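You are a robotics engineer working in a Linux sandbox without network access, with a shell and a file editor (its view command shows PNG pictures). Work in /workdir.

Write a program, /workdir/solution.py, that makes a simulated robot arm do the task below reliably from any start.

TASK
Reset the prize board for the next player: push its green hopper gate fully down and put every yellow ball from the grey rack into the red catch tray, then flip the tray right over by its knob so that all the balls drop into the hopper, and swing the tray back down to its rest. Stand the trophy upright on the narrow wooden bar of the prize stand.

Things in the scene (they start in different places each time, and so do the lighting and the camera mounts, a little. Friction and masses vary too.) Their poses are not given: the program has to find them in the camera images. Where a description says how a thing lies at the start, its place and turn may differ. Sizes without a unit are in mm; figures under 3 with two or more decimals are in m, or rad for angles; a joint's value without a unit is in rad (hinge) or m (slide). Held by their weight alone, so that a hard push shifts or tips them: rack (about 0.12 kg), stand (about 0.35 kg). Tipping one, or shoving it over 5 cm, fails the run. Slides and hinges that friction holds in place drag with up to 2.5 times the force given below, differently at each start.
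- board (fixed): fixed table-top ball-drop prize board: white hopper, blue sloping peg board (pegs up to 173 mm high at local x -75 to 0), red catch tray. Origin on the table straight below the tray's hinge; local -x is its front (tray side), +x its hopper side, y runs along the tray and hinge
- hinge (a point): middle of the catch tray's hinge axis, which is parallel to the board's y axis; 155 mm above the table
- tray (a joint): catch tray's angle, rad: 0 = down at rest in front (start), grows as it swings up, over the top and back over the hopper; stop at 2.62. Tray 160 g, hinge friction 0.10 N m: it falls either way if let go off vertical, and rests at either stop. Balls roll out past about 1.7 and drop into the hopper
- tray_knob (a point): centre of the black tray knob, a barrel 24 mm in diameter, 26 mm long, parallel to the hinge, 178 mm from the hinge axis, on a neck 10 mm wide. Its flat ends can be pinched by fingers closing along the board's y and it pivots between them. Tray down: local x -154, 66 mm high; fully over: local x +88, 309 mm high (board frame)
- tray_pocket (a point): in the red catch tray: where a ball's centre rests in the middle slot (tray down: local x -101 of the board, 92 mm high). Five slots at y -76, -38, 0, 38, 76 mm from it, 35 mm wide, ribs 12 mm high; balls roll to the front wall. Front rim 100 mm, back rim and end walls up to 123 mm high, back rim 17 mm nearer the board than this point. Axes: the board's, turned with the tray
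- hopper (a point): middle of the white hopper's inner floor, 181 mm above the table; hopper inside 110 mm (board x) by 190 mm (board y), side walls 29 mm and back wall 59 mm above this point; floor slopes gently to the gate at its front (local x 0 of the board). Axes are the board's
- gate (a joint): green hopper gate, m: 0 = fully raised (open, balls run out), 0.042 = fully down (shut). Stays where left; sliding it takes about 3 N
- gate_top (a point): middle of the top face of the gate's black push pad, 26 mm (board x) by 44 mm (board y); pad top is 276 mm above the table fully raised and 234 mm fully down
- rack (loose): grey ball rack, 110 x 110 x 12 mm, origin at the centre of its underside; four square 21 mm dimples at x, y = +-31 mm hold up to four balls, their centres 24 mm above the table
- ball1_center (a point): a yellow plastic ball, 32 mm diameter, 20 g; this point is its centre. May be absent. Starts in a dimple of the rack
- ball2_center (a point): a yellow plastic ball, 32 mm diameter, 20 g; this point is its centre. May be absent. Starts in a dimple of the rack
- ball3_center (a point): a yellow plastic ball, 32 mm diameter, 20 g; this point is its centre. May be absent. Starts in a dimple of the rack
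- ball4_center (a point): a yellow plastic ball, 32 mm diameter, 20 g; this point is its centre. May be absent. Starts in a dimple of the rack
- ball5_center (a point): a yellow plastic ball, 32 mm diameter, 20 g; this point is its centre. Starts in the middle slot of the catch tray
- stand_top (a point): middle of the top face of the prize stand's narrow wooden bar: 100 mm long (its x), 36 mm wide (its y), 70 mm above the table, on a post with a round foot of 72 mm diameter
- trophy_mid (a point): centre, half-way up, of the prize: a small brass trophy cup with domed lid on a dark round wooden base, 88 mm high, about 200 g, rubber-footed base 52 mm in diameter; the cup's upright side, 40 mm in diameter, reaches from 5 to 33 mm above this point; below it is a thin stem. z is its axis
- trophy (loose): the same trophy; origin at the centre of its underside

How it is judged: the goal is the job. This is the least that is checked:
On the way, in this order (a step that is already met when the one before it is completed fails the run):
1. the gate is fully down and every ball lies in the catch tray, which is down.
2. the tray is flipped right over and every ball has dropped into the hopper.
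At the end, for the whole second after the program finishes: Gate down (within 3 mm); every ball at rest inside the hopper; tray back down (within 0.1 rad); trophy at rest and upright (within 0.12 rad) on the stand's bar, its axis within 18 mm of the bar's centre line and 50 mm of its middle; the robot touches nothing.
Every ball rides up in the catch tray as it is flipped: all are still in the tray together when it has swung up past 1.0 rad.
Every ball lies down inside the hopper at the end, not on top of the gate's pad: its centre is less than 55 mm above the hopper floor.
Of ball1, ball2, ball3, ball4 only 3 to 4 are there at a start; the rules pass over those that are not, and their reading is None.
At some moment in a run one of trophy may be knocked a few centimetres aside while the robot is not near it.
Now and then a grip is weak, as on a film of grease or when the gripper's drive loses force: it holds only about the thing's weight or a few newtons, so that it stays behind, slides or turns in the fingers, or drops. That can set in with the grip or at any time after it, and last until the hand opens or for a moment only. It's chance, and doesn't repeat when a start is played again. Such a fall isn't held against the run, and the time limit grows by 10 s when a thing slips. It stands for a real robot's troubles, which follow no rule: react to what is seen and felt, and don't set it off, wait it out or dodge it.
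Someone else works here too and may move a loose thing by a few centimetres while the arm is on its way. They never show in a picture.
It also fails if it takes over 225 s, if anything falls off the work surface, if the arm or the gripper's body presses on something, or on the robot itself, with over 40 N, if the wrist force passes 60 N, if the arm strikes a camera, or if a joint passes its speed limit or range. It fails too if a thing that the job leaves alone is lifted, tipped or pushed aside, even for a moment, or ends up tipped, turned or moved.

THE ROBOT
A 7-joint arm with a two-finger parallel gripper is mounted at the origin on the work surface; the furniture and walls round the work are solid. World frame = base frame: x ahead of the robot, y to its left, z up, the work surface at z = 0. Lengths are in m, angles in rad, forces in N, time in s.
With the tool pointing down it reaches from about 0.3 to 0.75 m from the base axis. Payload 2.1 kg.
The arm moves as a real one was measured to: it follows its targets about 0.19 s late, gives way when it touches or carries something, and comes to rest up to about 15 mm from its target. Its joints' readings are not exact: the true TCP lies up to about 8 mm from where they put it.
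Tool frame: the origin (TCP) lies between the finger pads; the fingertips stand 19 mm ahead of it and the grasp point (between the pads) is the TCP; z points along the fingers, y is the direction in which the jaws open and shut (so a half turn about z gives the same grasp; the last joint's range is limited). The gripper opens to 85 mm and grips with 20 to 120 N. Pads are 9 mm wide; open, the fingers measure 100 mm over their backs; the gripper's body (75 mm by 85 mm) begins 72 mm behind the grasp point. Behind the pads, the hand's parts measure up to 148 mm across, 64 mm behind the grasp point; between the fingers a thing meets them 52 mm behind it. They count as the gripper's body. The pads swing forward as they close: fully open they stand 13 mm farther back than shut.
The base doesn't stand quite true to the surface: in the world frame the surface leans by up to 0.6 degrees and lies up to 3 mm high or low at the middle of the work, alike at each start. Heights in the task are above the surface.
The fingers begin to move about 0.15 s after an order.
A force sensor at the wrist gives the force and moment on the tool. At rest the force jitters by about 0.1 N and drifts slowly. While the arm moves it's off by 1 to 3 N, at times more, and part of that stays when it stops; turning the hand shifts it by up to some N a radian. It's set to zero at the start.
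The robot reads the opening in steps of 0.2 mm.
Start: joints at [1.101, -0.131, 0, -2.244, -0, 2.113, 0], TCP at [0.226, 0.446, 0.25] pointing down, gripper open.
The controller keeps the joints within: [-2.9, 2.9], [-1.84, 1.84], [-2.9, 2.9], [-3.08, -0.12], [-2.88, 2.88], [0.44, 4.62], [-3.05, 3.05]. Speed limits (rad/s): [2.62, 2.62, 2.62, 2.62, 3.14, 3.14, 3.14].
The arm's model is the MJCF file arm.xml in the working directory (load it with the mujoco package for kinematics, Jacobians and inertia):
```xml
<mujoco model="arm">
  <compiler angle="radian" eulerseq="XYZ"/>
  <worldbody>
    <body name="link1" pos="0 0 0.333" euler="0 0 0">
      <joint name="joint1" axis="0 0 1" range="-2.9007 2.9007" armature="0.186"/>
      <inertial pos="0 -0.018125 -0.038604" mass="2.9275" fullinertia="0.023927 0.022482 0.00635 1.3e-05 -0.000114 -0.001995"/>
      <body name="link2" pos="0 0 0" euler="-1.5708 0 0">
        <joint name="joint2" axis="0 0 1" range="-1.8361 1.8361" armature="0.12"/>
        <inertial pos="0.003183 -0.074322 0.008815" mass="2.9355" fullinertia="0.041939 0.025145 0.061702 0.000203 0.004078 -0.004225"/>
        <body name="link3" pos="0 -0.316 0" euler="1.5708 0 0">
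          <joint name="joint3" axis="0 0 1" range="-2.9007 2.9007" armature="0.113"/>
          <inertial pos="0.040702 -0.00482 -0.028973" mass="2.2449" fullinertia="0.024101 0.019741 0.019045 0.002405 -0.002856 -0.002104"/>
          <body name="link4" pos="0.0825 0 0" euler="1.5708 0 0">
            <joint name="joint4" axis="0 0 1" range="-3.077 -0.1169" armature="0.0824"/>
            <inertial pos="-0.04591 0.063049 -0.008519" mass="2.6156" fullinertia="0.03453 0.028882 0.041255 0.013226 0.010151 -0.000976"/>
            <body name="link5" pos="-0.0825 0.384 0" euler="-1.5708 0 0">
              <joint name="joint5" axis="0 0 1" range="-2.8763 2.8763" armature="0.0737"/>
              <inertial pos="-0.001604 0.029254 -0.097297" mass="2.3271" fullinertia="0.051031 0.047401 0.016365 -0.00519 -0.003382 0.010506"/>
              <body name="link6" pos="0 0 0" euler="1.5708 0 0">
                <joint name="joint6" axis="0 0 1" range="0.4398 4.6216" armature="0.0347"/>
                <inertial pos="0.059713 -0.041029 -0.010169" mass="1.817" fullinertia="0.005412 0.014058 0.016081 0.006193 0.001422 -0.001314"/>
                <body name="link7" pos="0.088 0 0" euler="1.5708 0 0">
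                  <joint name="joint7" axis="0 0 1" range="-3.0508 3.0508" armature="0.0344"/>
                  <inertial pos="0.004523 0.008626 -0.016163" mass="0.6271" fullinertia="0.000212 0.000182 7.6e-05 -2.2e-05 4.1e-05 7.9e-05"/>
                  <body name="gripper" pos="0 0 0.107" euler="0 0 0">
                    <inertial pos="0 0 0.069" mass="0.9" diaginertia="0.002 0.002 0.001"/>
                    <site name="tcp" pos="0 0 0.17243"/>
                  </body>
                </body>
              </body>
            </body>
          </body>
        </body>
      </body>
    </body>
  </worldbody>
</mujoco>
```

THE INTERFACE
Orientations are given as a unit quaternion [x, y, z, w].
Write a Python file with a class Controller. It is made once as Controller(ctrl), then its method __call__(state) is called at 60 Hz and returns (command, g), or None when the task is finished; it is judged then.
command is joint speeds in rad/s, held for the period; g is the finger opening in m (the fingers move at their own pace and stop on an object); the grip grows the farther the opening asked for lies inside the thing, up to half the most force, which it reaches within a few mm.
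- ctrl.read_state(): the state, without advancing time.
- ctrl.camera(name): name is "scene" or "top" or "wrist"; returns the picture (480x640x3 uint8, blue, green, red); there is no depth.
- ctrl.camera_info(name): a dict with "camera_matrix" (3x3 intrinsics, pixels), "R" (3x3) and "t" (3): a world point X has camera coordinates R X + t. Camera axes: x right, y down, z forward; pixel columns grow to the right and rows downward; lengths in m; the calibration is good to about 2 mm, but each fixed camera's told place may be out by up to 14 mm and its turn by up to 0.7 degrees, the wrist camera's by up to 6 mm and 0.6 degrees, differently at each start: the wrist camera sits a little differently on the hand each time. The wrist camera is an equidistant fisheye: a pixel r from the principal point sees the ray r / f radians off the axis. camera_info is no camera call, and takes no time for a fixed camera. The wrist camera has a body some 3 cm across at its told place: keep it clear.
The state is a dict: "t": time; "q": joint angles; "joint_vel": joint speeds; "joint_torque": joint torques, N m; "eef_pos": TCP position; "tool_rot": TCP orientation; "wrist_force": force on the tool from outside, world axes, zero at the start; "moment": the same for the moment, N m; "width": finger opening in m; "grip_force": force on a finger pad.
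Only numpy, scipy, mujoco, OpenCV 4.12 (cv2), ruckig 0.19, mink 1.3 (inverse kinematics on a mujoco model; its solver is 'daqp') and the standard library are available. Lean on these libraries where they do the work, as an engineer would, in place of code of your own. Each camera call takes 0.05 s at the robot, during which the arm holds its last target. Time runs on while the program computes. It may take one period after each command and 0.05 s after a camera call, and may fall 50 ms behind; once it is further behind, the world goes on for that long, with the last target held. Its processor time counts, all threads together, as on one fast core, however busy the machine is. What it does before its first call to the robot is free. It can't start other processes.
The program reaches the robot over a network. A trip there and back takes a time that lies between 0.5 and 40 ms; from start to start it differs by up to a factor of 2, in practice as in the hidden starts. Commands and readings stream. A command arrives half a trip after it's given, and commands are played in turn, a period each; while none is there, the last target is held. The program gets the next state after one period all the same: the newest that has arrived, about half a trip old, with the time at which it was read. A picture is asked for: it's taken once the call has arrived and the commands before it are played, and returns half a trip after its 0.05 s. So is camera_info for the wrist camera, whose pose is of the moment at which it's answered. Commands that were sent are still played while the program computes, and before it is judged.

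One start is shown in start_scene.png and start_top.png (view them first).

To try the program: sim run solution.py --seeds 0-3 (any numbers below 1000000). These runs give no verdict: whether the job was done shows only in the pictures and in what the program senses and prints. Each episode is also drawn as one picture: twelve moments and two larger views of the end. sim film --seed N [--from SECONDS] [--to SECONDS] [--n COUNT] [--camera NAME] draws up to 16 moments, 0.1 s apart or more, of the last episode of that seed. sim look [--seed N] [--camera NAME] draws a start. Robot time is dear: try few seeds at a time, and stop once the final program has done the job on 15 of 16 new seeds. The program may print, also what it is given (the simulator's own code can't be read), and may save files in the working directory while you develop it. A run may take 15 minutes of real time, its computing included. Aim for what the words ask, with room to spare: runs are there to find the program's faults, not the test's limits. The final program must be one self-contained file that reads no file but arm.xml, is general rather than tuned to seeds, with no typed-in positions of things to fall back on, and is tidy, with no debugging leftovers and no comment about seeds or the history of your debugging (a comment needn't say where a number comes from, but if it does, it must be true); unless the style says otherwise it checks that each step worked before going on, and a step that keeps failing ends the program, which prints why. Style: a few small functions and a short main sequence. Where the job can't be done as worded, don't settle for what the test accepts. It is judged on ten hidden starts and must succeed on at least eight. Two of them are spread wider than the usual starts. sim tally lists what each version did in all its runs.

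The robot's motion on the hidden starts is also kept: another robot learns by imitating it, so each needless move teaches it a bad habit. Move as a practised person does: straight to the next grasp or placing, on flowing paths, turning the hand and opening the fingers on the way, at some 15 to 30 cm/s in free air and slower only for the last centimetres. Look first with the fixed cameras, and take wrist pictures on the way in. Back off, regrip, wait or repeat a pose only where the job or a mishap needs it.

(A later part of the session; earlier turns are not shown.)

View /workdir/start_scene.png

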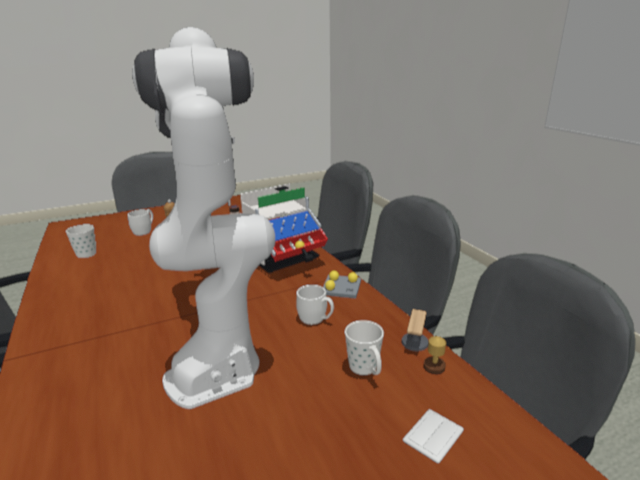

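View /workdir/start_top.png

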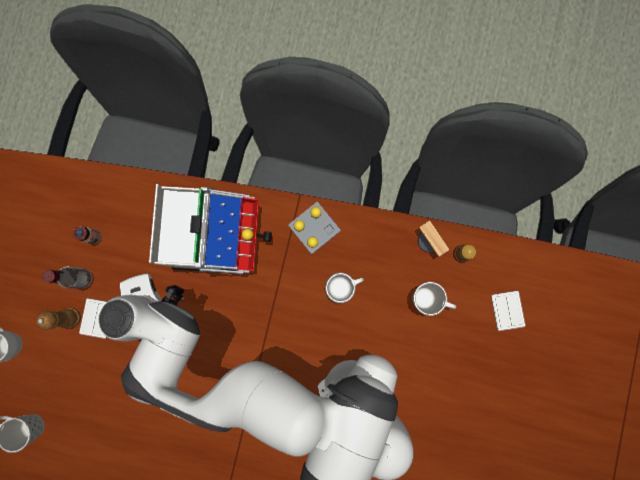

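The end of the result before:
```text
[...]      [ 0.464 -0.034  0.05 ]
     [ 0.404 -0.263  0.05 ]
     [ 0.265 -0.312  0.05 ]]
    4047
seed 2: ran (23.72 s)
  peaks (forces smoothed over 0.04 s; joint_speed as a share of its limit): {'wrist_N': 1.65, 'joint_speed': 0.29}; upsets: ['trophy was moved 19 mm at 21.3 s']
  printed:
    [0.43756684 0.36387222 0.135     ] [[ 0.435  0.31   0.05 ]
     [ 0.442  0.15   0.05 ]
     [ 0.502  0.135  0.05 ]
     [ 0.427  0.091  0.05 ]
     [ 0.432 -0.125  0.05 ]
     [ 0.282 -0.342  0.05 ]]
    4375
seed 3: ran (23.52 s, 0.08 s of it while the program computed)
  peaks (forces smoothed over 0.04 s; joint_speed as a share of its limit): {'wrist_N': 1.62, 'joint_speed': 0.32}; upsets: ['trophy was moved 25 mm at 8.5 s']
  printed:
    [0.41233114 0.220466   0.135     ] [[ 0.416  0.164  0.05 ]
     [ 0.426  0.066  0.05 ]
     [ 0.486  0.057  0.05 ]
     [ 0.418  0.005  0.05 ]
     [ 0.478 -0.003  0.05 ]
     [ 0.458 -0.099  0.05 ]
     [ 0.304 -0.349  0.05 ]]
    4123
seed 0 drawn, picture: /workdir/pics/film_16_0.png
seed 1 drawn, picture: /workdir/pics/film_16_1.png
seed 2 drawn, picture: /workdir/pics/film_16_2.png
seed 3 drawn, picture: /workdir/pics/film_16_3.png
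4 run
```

```bash
cd /workdir; cat > m3.py <<'E'
import pickle,glob,cv2,numpy as np
from scipy.spatial.transform import Rotation as Ro
np.set_printoptions(precision=4,suppress=True,linewidth=200)
log,pics=pickle.load(open('d/s3841.pkl','rb'))
W=[p for p in pics if p['n']=='wrist'][1:]
T=[p['im'] for p in W];T+=[T[0]*0]*4
cv2.imwrite('pics/a.png',np.vstack([np.hstack(T[i:i+3]) for i in range(0,12,3)]))
cv2.imwrite('pics/b.png',np.vstack([np.hstack(T[i:i+3]) for i in range(12,21,3)]))
for f in glob.glob('d/s*.pkl'):
  log,pics=pickle.load(open(f,'rb'));print(f)
  for p in pics:
    if p['n']!='wrist':continue
    l=log[max(p['k']-1,0)];i=p['i']
    cam=lambda st:st['eef_pos']+Ro.from_quat(st['tool_rot']).apply([-0.0812,-0.0245,-0.1521])
    c=-i['R'].T@i['t']
    if f.endswith('3841.pkl') or p['tag']!='mv':print(p['tag'],np.array([p[k]['t'] for k in 'abc']),'err',(l['eef_pos']-l['p'][:3])*1e3, (l['q']-l['qc'])*1e3 if p['tag']!='mv' else np.array([np.linalg.norm(cam(p[k])-c)*1e3 for k in 'abc']))
E
python m3.py
```

View /workdir/pics/a.png

View /workdir/pics/b.png

View /workdir/pics/film_16_0.png

```text
d/s3841.pkl
start [0.05   0.1083 0.1083] err [0. 0. 0.] [ 0.0057  0.5324  0.      0.749   0.0066 -0.9329  0.008 ]
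mv [1.4333 1.4833 1.4917] err [-40.648   10.994  -10.3576] [8.2923 0.0576 1.5922]
board [2.725 2.775 2.775] err [ 0.6978 -1.4301 -4.4964] [ -0.1237 -14.9087  -2.5554 -31.6889  -0.0094  31.5453  14.4438]
mv [3.1917 3.25   3.25  ] err [-26.2981   8.6516  21.7875] [6.3111 0.0699 0.0699]
board [4.3667 4.425  4.425 ] err [-0.4137 -1.4673 -2.7084] [ 1.1964  6.8812 -2.5089  3.9409  0.0107 -9.2212 15.324 ]
mv [4.8417 4.8917 4.9   ] err [ 0.5595 40.491   8.6361] [7.2288 1.2717 0.0598]
board [6.1167 6.1667 6.175 ] err [ 2.2125  0.2335 -2.3024] [  0.8651  19.9688  -3.3655  18.3845   0.0006 -14.4499  14.6649]
mv [6.5917 6.6417 6.65  ] err [ 2.3301  0.3368 38.3845] [6.2429 0.0655 1.22  ]
board [7.85 7.9  7.9 ] err [-0.4054 -1.7639 -3.3951] [ 0.8664  9.8431 -3.3441  4.7171  0.0031 -7.9678 14.5377]
mv [8.3167 8.375  8.375 ] err [ 0.0504 29.2757 21.3368] [7.4207 0.065  0.065 ]
board [9.4917 9.55   9.55  ] err [ 0.9842  0.5962 -4.1656] [  3.1514  21.4005  -3.323   15.7527   0.0149 -10.34    16.0043]
mv [10.6    10.65   10.6583] err [-17.76    40.3642  -3.4159] [8.608  1.5001 0.0605]
rack [11.9583 12.0083 12.0167] err [-1.6616 -1.4987 -3.0916] [  0.8941 -10.41    -3.3589 -23.4814   0.0193  26.6083  13.8817]
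mv [12.4333 12.4833 12.4917] err [-2.5146 -1.7259 39.3776] [5.2544 0.0678 1.0881]
rack [13.6917 13.7417 13.7417] err [-2.5515 -1.8703 -3.5661] [ 0.8949  7.0973 -3.3601  0.4666  0.0136 -5.4809 13.876 ]
mv [15.275  15.3333 15.3333] err [ 18.0136  64.461  -10.6238] [19.1294  0.0659  0.0659]
obj [16.9667 17.025  17.025 ] err [-0.8465  0.6715 -4.1186] [  5.0589  -9.7393  -4.9893 -24.6145  -0.0066  30.1336  15.0096]
obj [18.575  18.6333 18.6333] err [-1.8125  1.049  -3.8405] [ 5.0569 10.407  -4.9774  3.559   0.0199 -7.2971 14.9972]
mv [19.3    19.35   19.3583] err [ 28.73    39.5706 -43.4935] [18.4762  2.649   0.0647]
obj [20.425  20.475  20.4833] err [ 1.9617 -0.5767 -5.6802] [  7.6216   4.9786  -6.3534 -13.0562  -0.0098  28.1948  16.9071]
obj [22.0333 22.0833 22.0833] err [-1.2526  2.0092 -3.851 ] [ 7.6204 10.0543 -6.3632  3.2651  0.0125 -7.5771 16.787 ]
d/s4123.pkl
start [0.05   0.1083 0.1083] err [0. 0. 0.] [-0.0003  0.5256 -0.      0.7392  0.0221 -0.9207 -0.0043]
board [3.0333 3.0833 3.0917] err [ 6.166   4.3268 -2.5633] [ 4.4294 17.1525 -5.2804  8.1805  0.0145 15.9334 15.7295]
board [4.675  4.7333 4.7333] err [-1.6905 -1.0551 -3.5041] [ 5.1246  5.8153 -5.2365 -0.1906  0.0063 -6.793  16.0864]
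board [6.425 6.475 6.475] err [ 1.9416 -0.1015 -2.1191] [  2.4235  21.1143  -4.5792  17.9728   0.0171 -14.1672  14.9458]
board [8.15   8.2    8.2083] err [-1.1733 -1.2721 -3.0351] [ 2.4177  9.6294 -4.5749  4.4199  0.0105 -8.2007 14.7946]
board [9.7917 9.85   9.85  ] err [-1.3244 -0.2299 -0.6606] [  4.2755   4.6895  -4.5277   5.9367   0.0213 -12.5224  16.0441]
rack [12.0917 12.1417 12.1417] err [-1.4188 -0.3346 -3.5404] [  3.5105  -8.5135  -4.4092 -22.6952   0.0068  28.2559  15.5749]
rack [13.8167 13.8667 13.875 ] err [-2.9614 -0.6096 -3.5312] [ 3.5076  7.1235 -4.3955  0.4522  0.0149 -5.6195 15.4832]
obj [16.4917 16.55   16.55  ] err [-1.1069  0.5087 -3.864 ] [  6.2605 -10.5415  -6.1298 -25.2916   0.0161  30.3749  16.2251]
obj [18.1    18.15   18.1583] err [-1.8234  0.5506 -4.0071] [ 6.2707 10.7285 -6.1483  3.8785  0.0026 -6.9589 16.066 ]
obj [20.475  20.5333 20.5333] err [-0.4089  1.1887 -3.6875] [  4.8462  -9.8623  -4.1452 -23.6657   0.0081  28.2374  15.2422]
obj [22.0833 22.1333 22.1417] err [-1.1733  1.9527 -4.0143] [ 4.8302 10.4263 -4.1451  3.5545  0.0211 -7.8132 15.244 ]
d/s4375.pkl
start [0.05   0.1083 0.1083] err [0. 0. 0.] [ 0.0079  0.518   0.      0.7284  0.001  -0.9072 -0.014 ]
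board [2.8667 2.925  2.925 ] err [ 0.7233 -1.4281 -4.3483] [ -0.6773 -14.6589  -1.9316 -32.326    0.0019  31.4852  14.466 ]
board [4.5167 4.5667 4.5667] err [-0.5545 -1.9254 -3.3712] [ 0.08    5.805  -1.842   1.5583  0.0192 -7.7439 15.0691]
board [6.2583 6.3083 6.3167] err [ 2.96    0.1411 -2.8374] [ -0.9937  21.4675  -1.9531  21.028    0.0157 -15.0341  14.3755]
board [7.9833 8.0417 8.0417] err [ 0.0157 -1.9152 -3.9585] [-0.9983 10.9737 -1.9601  5.789   0.0174 -7.8313 14.2462]
board [9.6333 9.6833 9.6917] err [ 1.4968  0.2691 -4.3573] [  0.9493  20.4826  -1.9063  16.6536   0.0187 -11.0034  15.546 ]
rack [12.0417 12.1    12.1   ] err [ 6.4488  0.4859 -4.7082] [-0.2407 24.4088 -2.4295 13.3074  0.0128 12.6667 13.3785]
rack [13.775 13.825 13.825] err [-2.5563 -2.0442 -3.6548] [-0.256   6.9362 -2.4303  0.2069  0.0217 -5.3161 13.3634]
obj [16.85   16.9083 16.9083] err [ 1.9309 -0.6845 -7.1787] [  3.6202   8.0217  -4.2744 -13.9953   0.0138  31.3337  14.1165]
obj [18.4583 18.5083 18.5167] err [-2.0879  0.4267 -3.7459] [ 3.6192  9.9335 -4.2649  3.2031  0.0107 -7.0936 14.1104]
obj [20.75   20.8083 20.8083] err [ 0.4577  0.1259 -4.5395] [  4.65    -3.4722  -4.0993 -18.8745  -0.0041  28.0494  15.4273]
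obj [22.3583 22.4083 22.4167] err [-1.2575  2.1074 -3.7615] [ 4.6448  9.7835 -4.1027  3.0256  0.013  -7.9533 15.4127]
d/s4047.pkl
start [0.0583 0.1083 0.1167] err [0. 0. 0.] [ 0.0041  0.528   0.      0.7427  0.0107 -0.9251 -0.0074]
board [3.05   3.1083 3.1167] err [ 5.9683  4.2975 -2.5259] [ 4.7321 17.3427 -5.4747  8.2918  0.0045 15.1767 15.8413]
board [4.7167 4.7833 4.7833] err [-1.7627 -0.8782 -3.1368] [ 5.6837  5.6286 -5.4362  0.4002  0.0195 -7.3779 16.3422]
board [6.4833 6.5417 6.5417] err [ 1.821  -0.0648 -2.0274] [  2.7363  20.9936  -4.8097  17.6594   0.0065 -14.0797  15.0245]
board [8.225  8.2833 8.2917] err [-1.266  -1.2138 -2.8828] [ 2.7285  9.2653 -4.8186  4.2478  0.0153 -8.3251 14.8816]
board [9.8917 9.9583 9.9583] err [-1.4097 -0.0272 -0.4965] [  4.9318   4.2244  -4.7748   5.8238   0.012  -12.7568  16.3142]
rack [12.3167 12.375  12.3833] err [-1.7696 -0.6523 -3.5164] [  1.8821  -8.2643  -3.8424 -21.6897   0.0148  25.6046  14.9729]
rack [14.0667 14.125  14.1333] err [-3.0367 -0.7669 -3.3787] [ 1.8819  6.8648 -3.8362  0.487   0.0079 -5.9721 14.8726]
obj [17.1667 17.2333 17.2333] err [-0.777   0.6624 -4.2132] [  4.0702  -8.6533  -4.0084 -24.3097   0.0143  30.1052  14.6703]
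obj [18.7833 18.8417 18.8417] err [-1.6065  1.1234 -4.2315] [ 4.0667 11.037  -3.9994  4.1058  0.0154 -7.3513 14.6733]
obj [20.725  20.7833 20.7917] err [ 4.1969 -3.3458 -3.1957] [ 7.7292 18.3094 -6.2122  6.5837  0.0184 15.2075 17.2486]
obj [22.3417 22.4    22.4083] err [-1.01    2.697  -3.2029] [ 7.726   8.185  -6.2169  2.0538  0.0105 -8.2414 17.0746]
```

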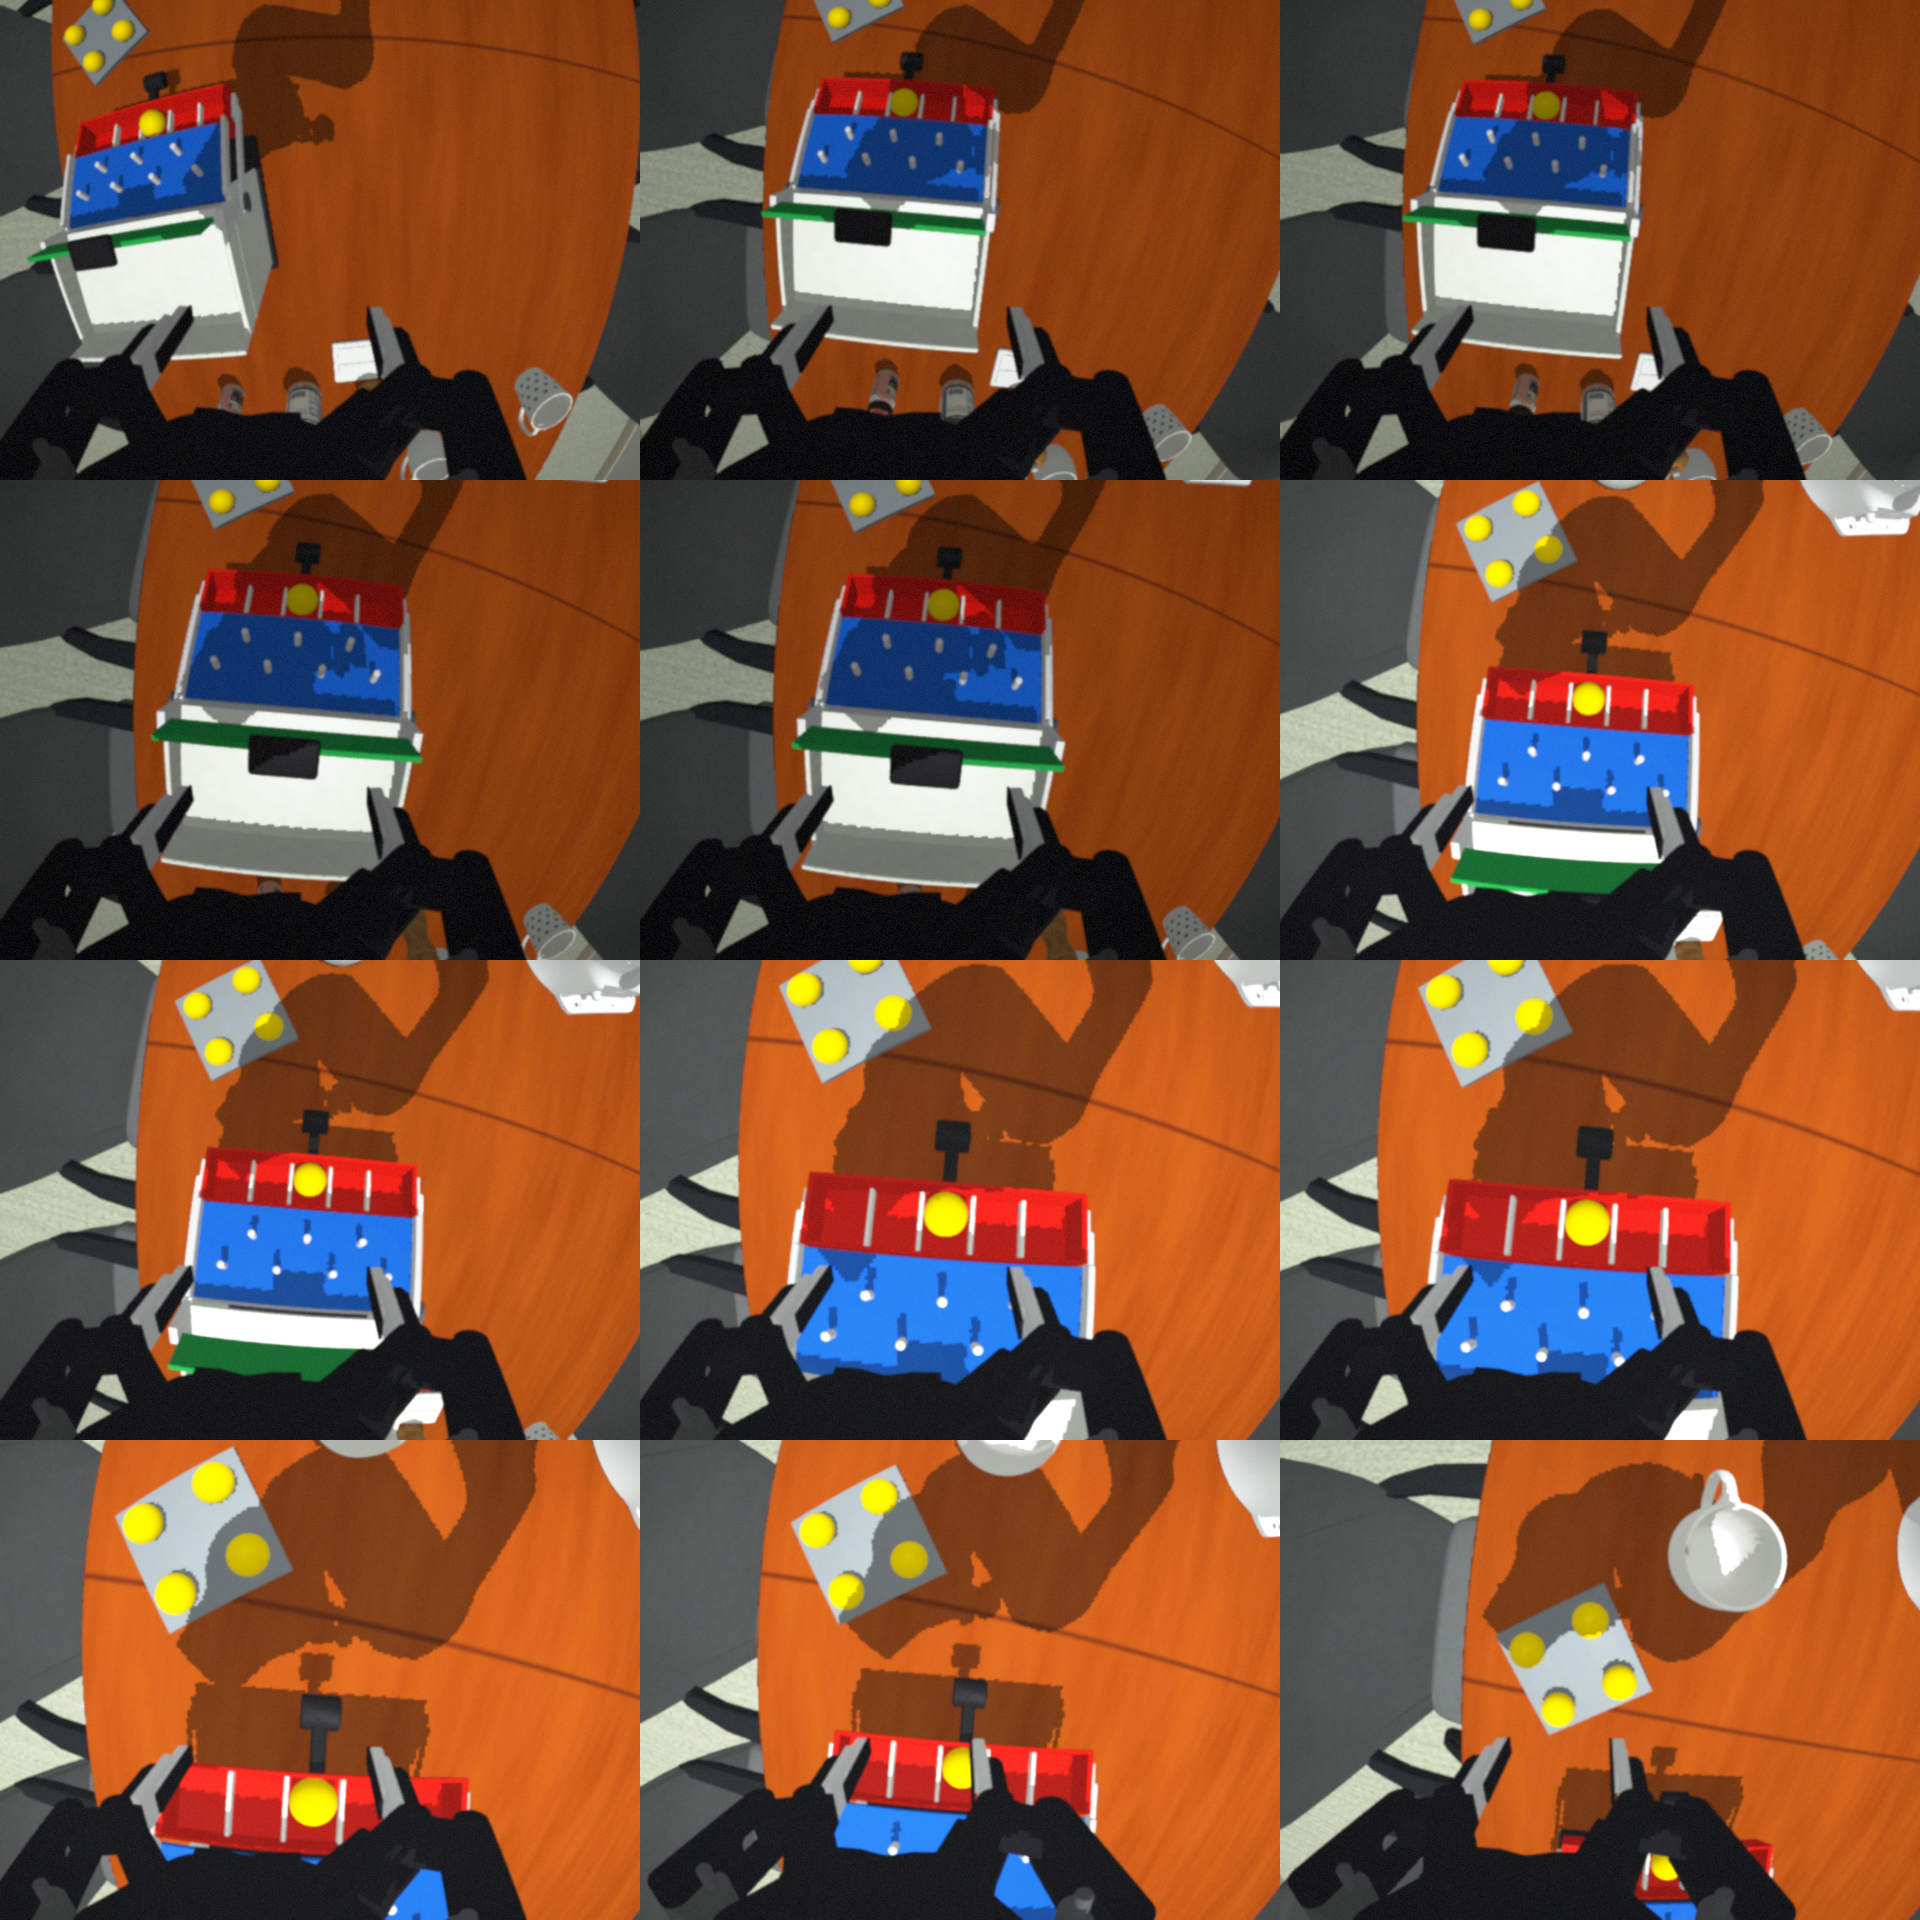

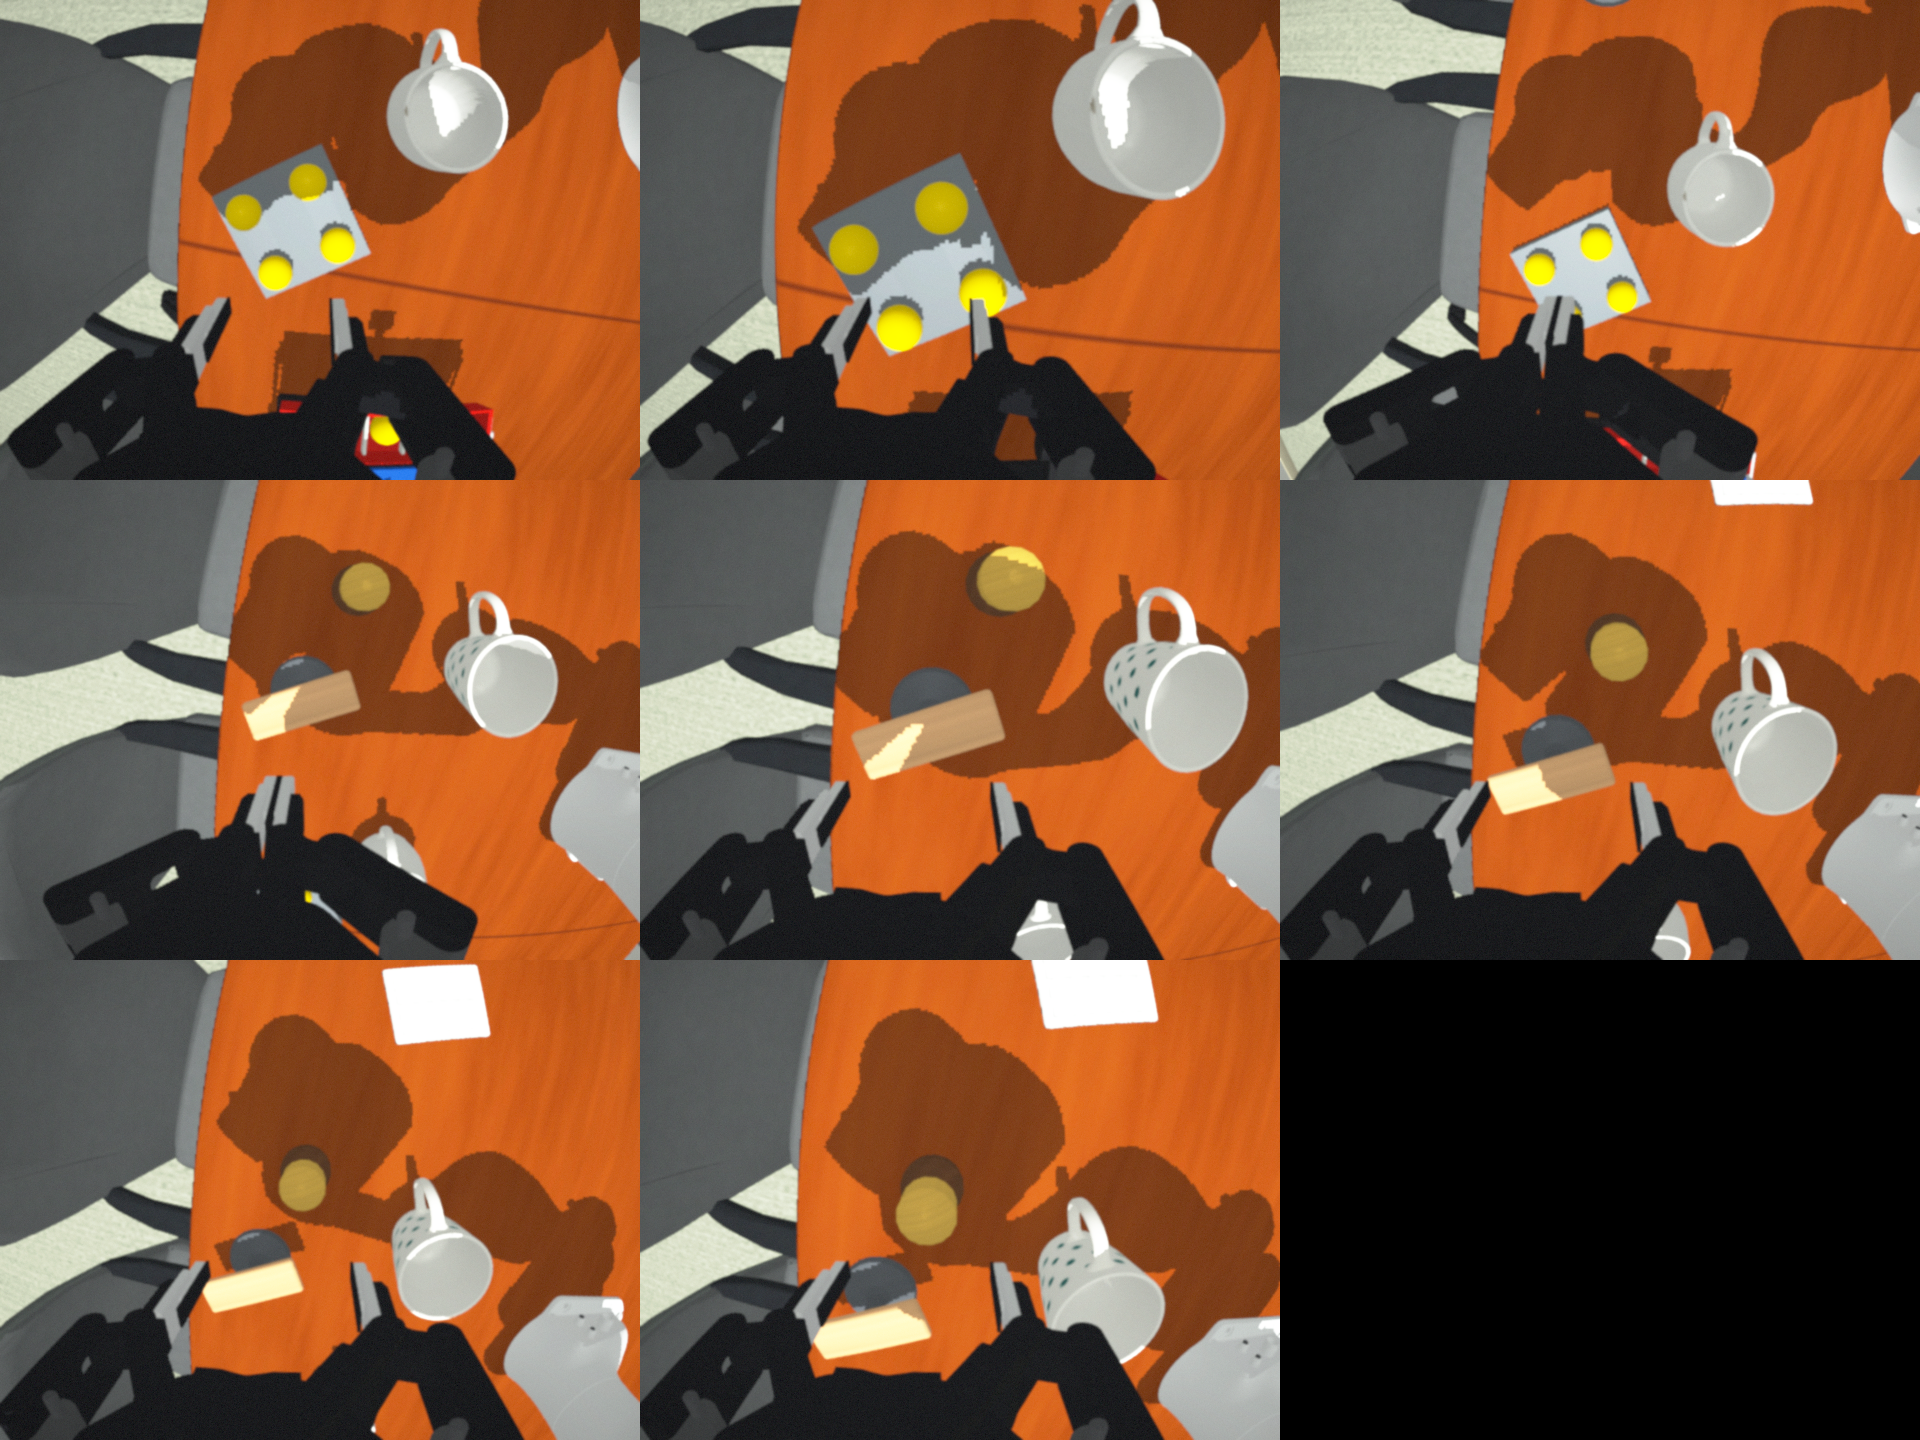

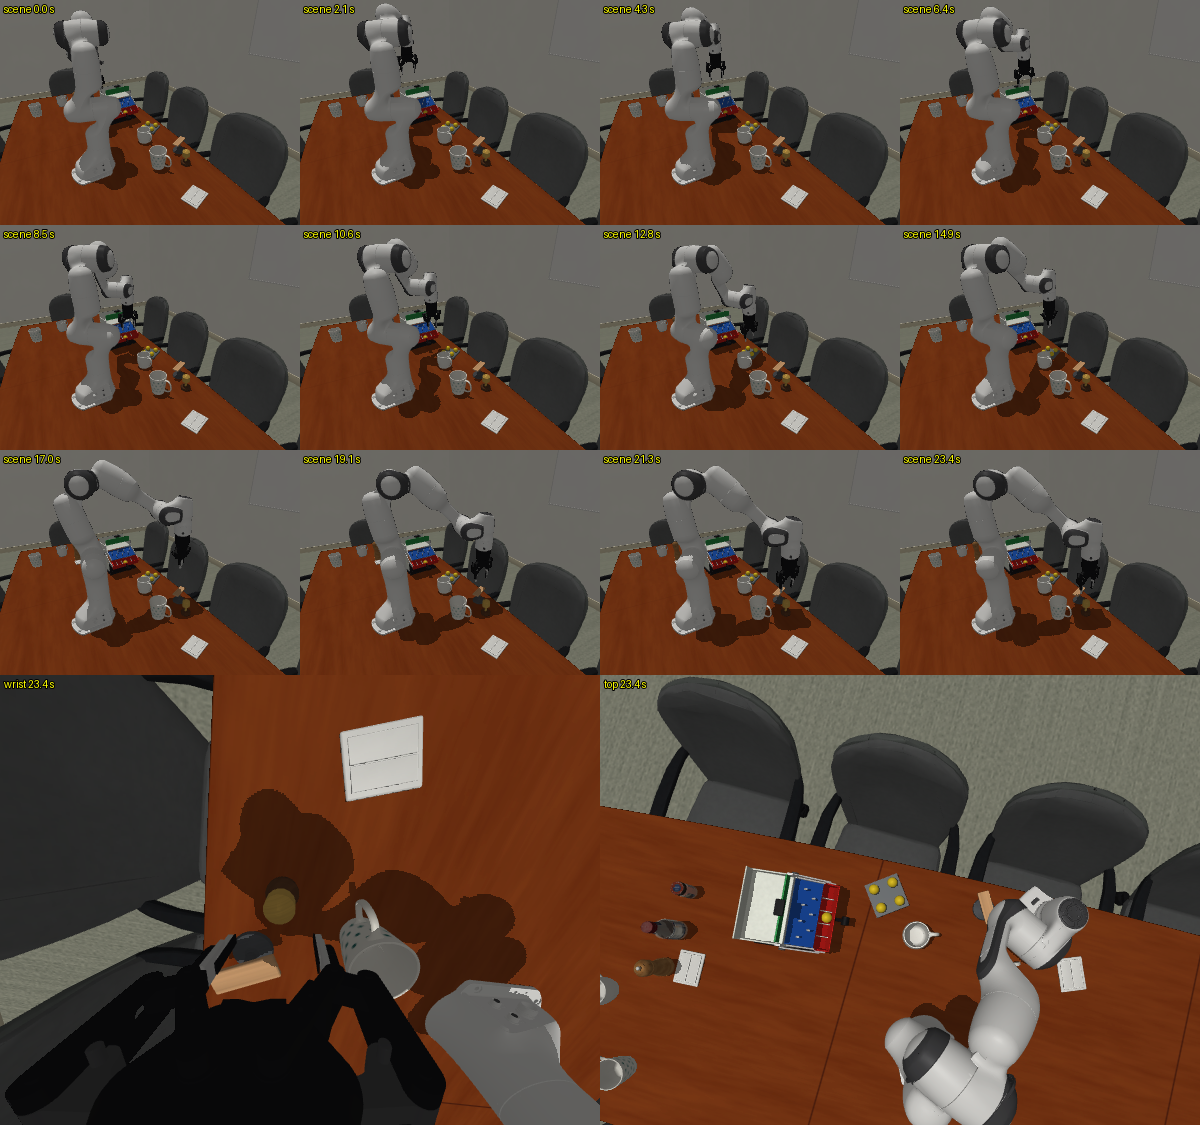

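```bash
cd /workdir; cat > m4.py <<'E'
import pickle,glob,cv2,numpy as np
from scipy.spatial.transform import Rotation as Ro
from scipy.optimize import least_squares
np.set_printoptions(precision=2,suppress=True,linewidth=200)
D=[pickle.load(open(f,'rb')) for f in sorted(glob.glob('d/g*'),key=lambda f:int(f[3:].split('_')[0]))]
Rm=Ro.from_rotvec([-0.2267,0.2261,-1.5595]).as_matrix();cm=np.array([-0.0812,-0.0245,-0.1521])
f=371.6483;pp=np.array([324.9637,238.4387])
def proj(X,c=cm):
    x=(np.array(X)-c)@Rm;r=np.hypot(x[...,0],x[...,1]);return pp+f*(np.arctan2(r,x[...,2])/r)[...,None]*x[...,:2]
T=[]
for d in D:
    im=cv2.resize(d['wrist'][280:380,120:420],None,fx=3,fy=3,interpolation=cv2.INTER_CUBIC)
    for s in(-1,1):
        P=proj([[-.0045,s*.0427,.006],[.0045,s*.0427,.006],[.0045,s*.0427,-.032],[-.0045,s*.0427,-.032]])
        cv2.polylines(im,[np.int32((P-[120,280]+.5)*3)],True,(0,255,0))
    T.append(im)
print(P)
cv2.imwrite('pics/a.png',np.vstack([np.hstack(T[i:i+2]) for i in range(0,12,2)]))
for fn in glob.glob('d/s*.pkl'):
    log,pics=pickle.load(open(fn,'rb'))
    t=np.array([l['t'] for l in log]);p=np.array([l['p'][:3] for l in log]);e=np.array([l['eef_pos'] for l in log])
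    tt=np.arange(t[0],t[-1],.002);P=np.array([np.interp(tt,t,p[:,k]) for k in range(3)]).T
    from scipy.signal import lfilter
    def sim(x):
        a=np.exp(-.002/x[0]);Y=lfilter([1-a],[1,-a],P-P[0],axis=0)+P[0]
        return np.array([np.interp(t-x[1],tt,Y[:,k]) for k in range(3)]).T
    r=least_squares(lambda x:(sim(x)+x[2:]-e).ravel(),[.1,.05,0,0,0]);print(r.x*1e3,r.fun.reshape(-1,3).std(0)*1e3,abs(r.fun).max()*1e3)
    F=np.array([l['wrist_force'] for l in log]);print('F',F.mean(0),F.std(0),abs(F).max(0))
    w=np.array([l['width'] for l in log]);k=np.argmax(w<.049);print(w[k-5:k+45:3]*1e3)
E
python m4.py
```

View /workdir/pics/a.png

```text
[[188.7  296.3 ]
 [191.19 312.42]
 [163.36 353.78]
 [159.2  335.47]]
[ 36.17 195.45   0.61  -0.81  -3.45] [2.66 2.4  1.78] 10.185899952117827
F [-0.95  0.02 -0.02] [0.5  0.6  0.61] [2.84 2.75 2.41]
[49.93 49.93 46.43 39.08 31.56 24.05 16.53  9.02  1.67  0.    0.    0.    0.    0.    0.    0.    0.  ]
[ 32.84 194.59   0.45  -0.08  -2.87] [3.47 2.45 2.  ] 13.073696863032168
F [-0.15  0.05 -0.22] [0.45 0.58 0.65] [2.02 2.62 2.92]
[49.93 49.93 46.43 39.08 31.56 24.05 16.53  9.02  1.67  0.    0.    0.    0.    0.    0.    0.    0.  ]
[ 34.9  195.41   1.53  -1.03  -3.85] [3.26 2.68 1.93] 11.567040032167158
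F [0.09 0.12 0.03] [0.48 0.64 0.69] [2.29 3.41 3.06]
[49.93 49.93 46.43 39.08 31.56 24.05 16.53  9.02  1.67  0.    0.    0.    0.    0.    0.    0.    0.  ]
[ 41.26 199.24   0.76  -0.44  -2.73] [3.62 2.75 1.88] 13.542948720077053
F [ 0.43  0.52 -0.05] [0.55 0.58 0.69] [3.01 3.32 3.27]
[49.93 49.93 45.26 37.91 30.39 22.88 15.36  7.85  0.84  0.    0.    0.    0.    0.    0.    0.    0.  ]
```

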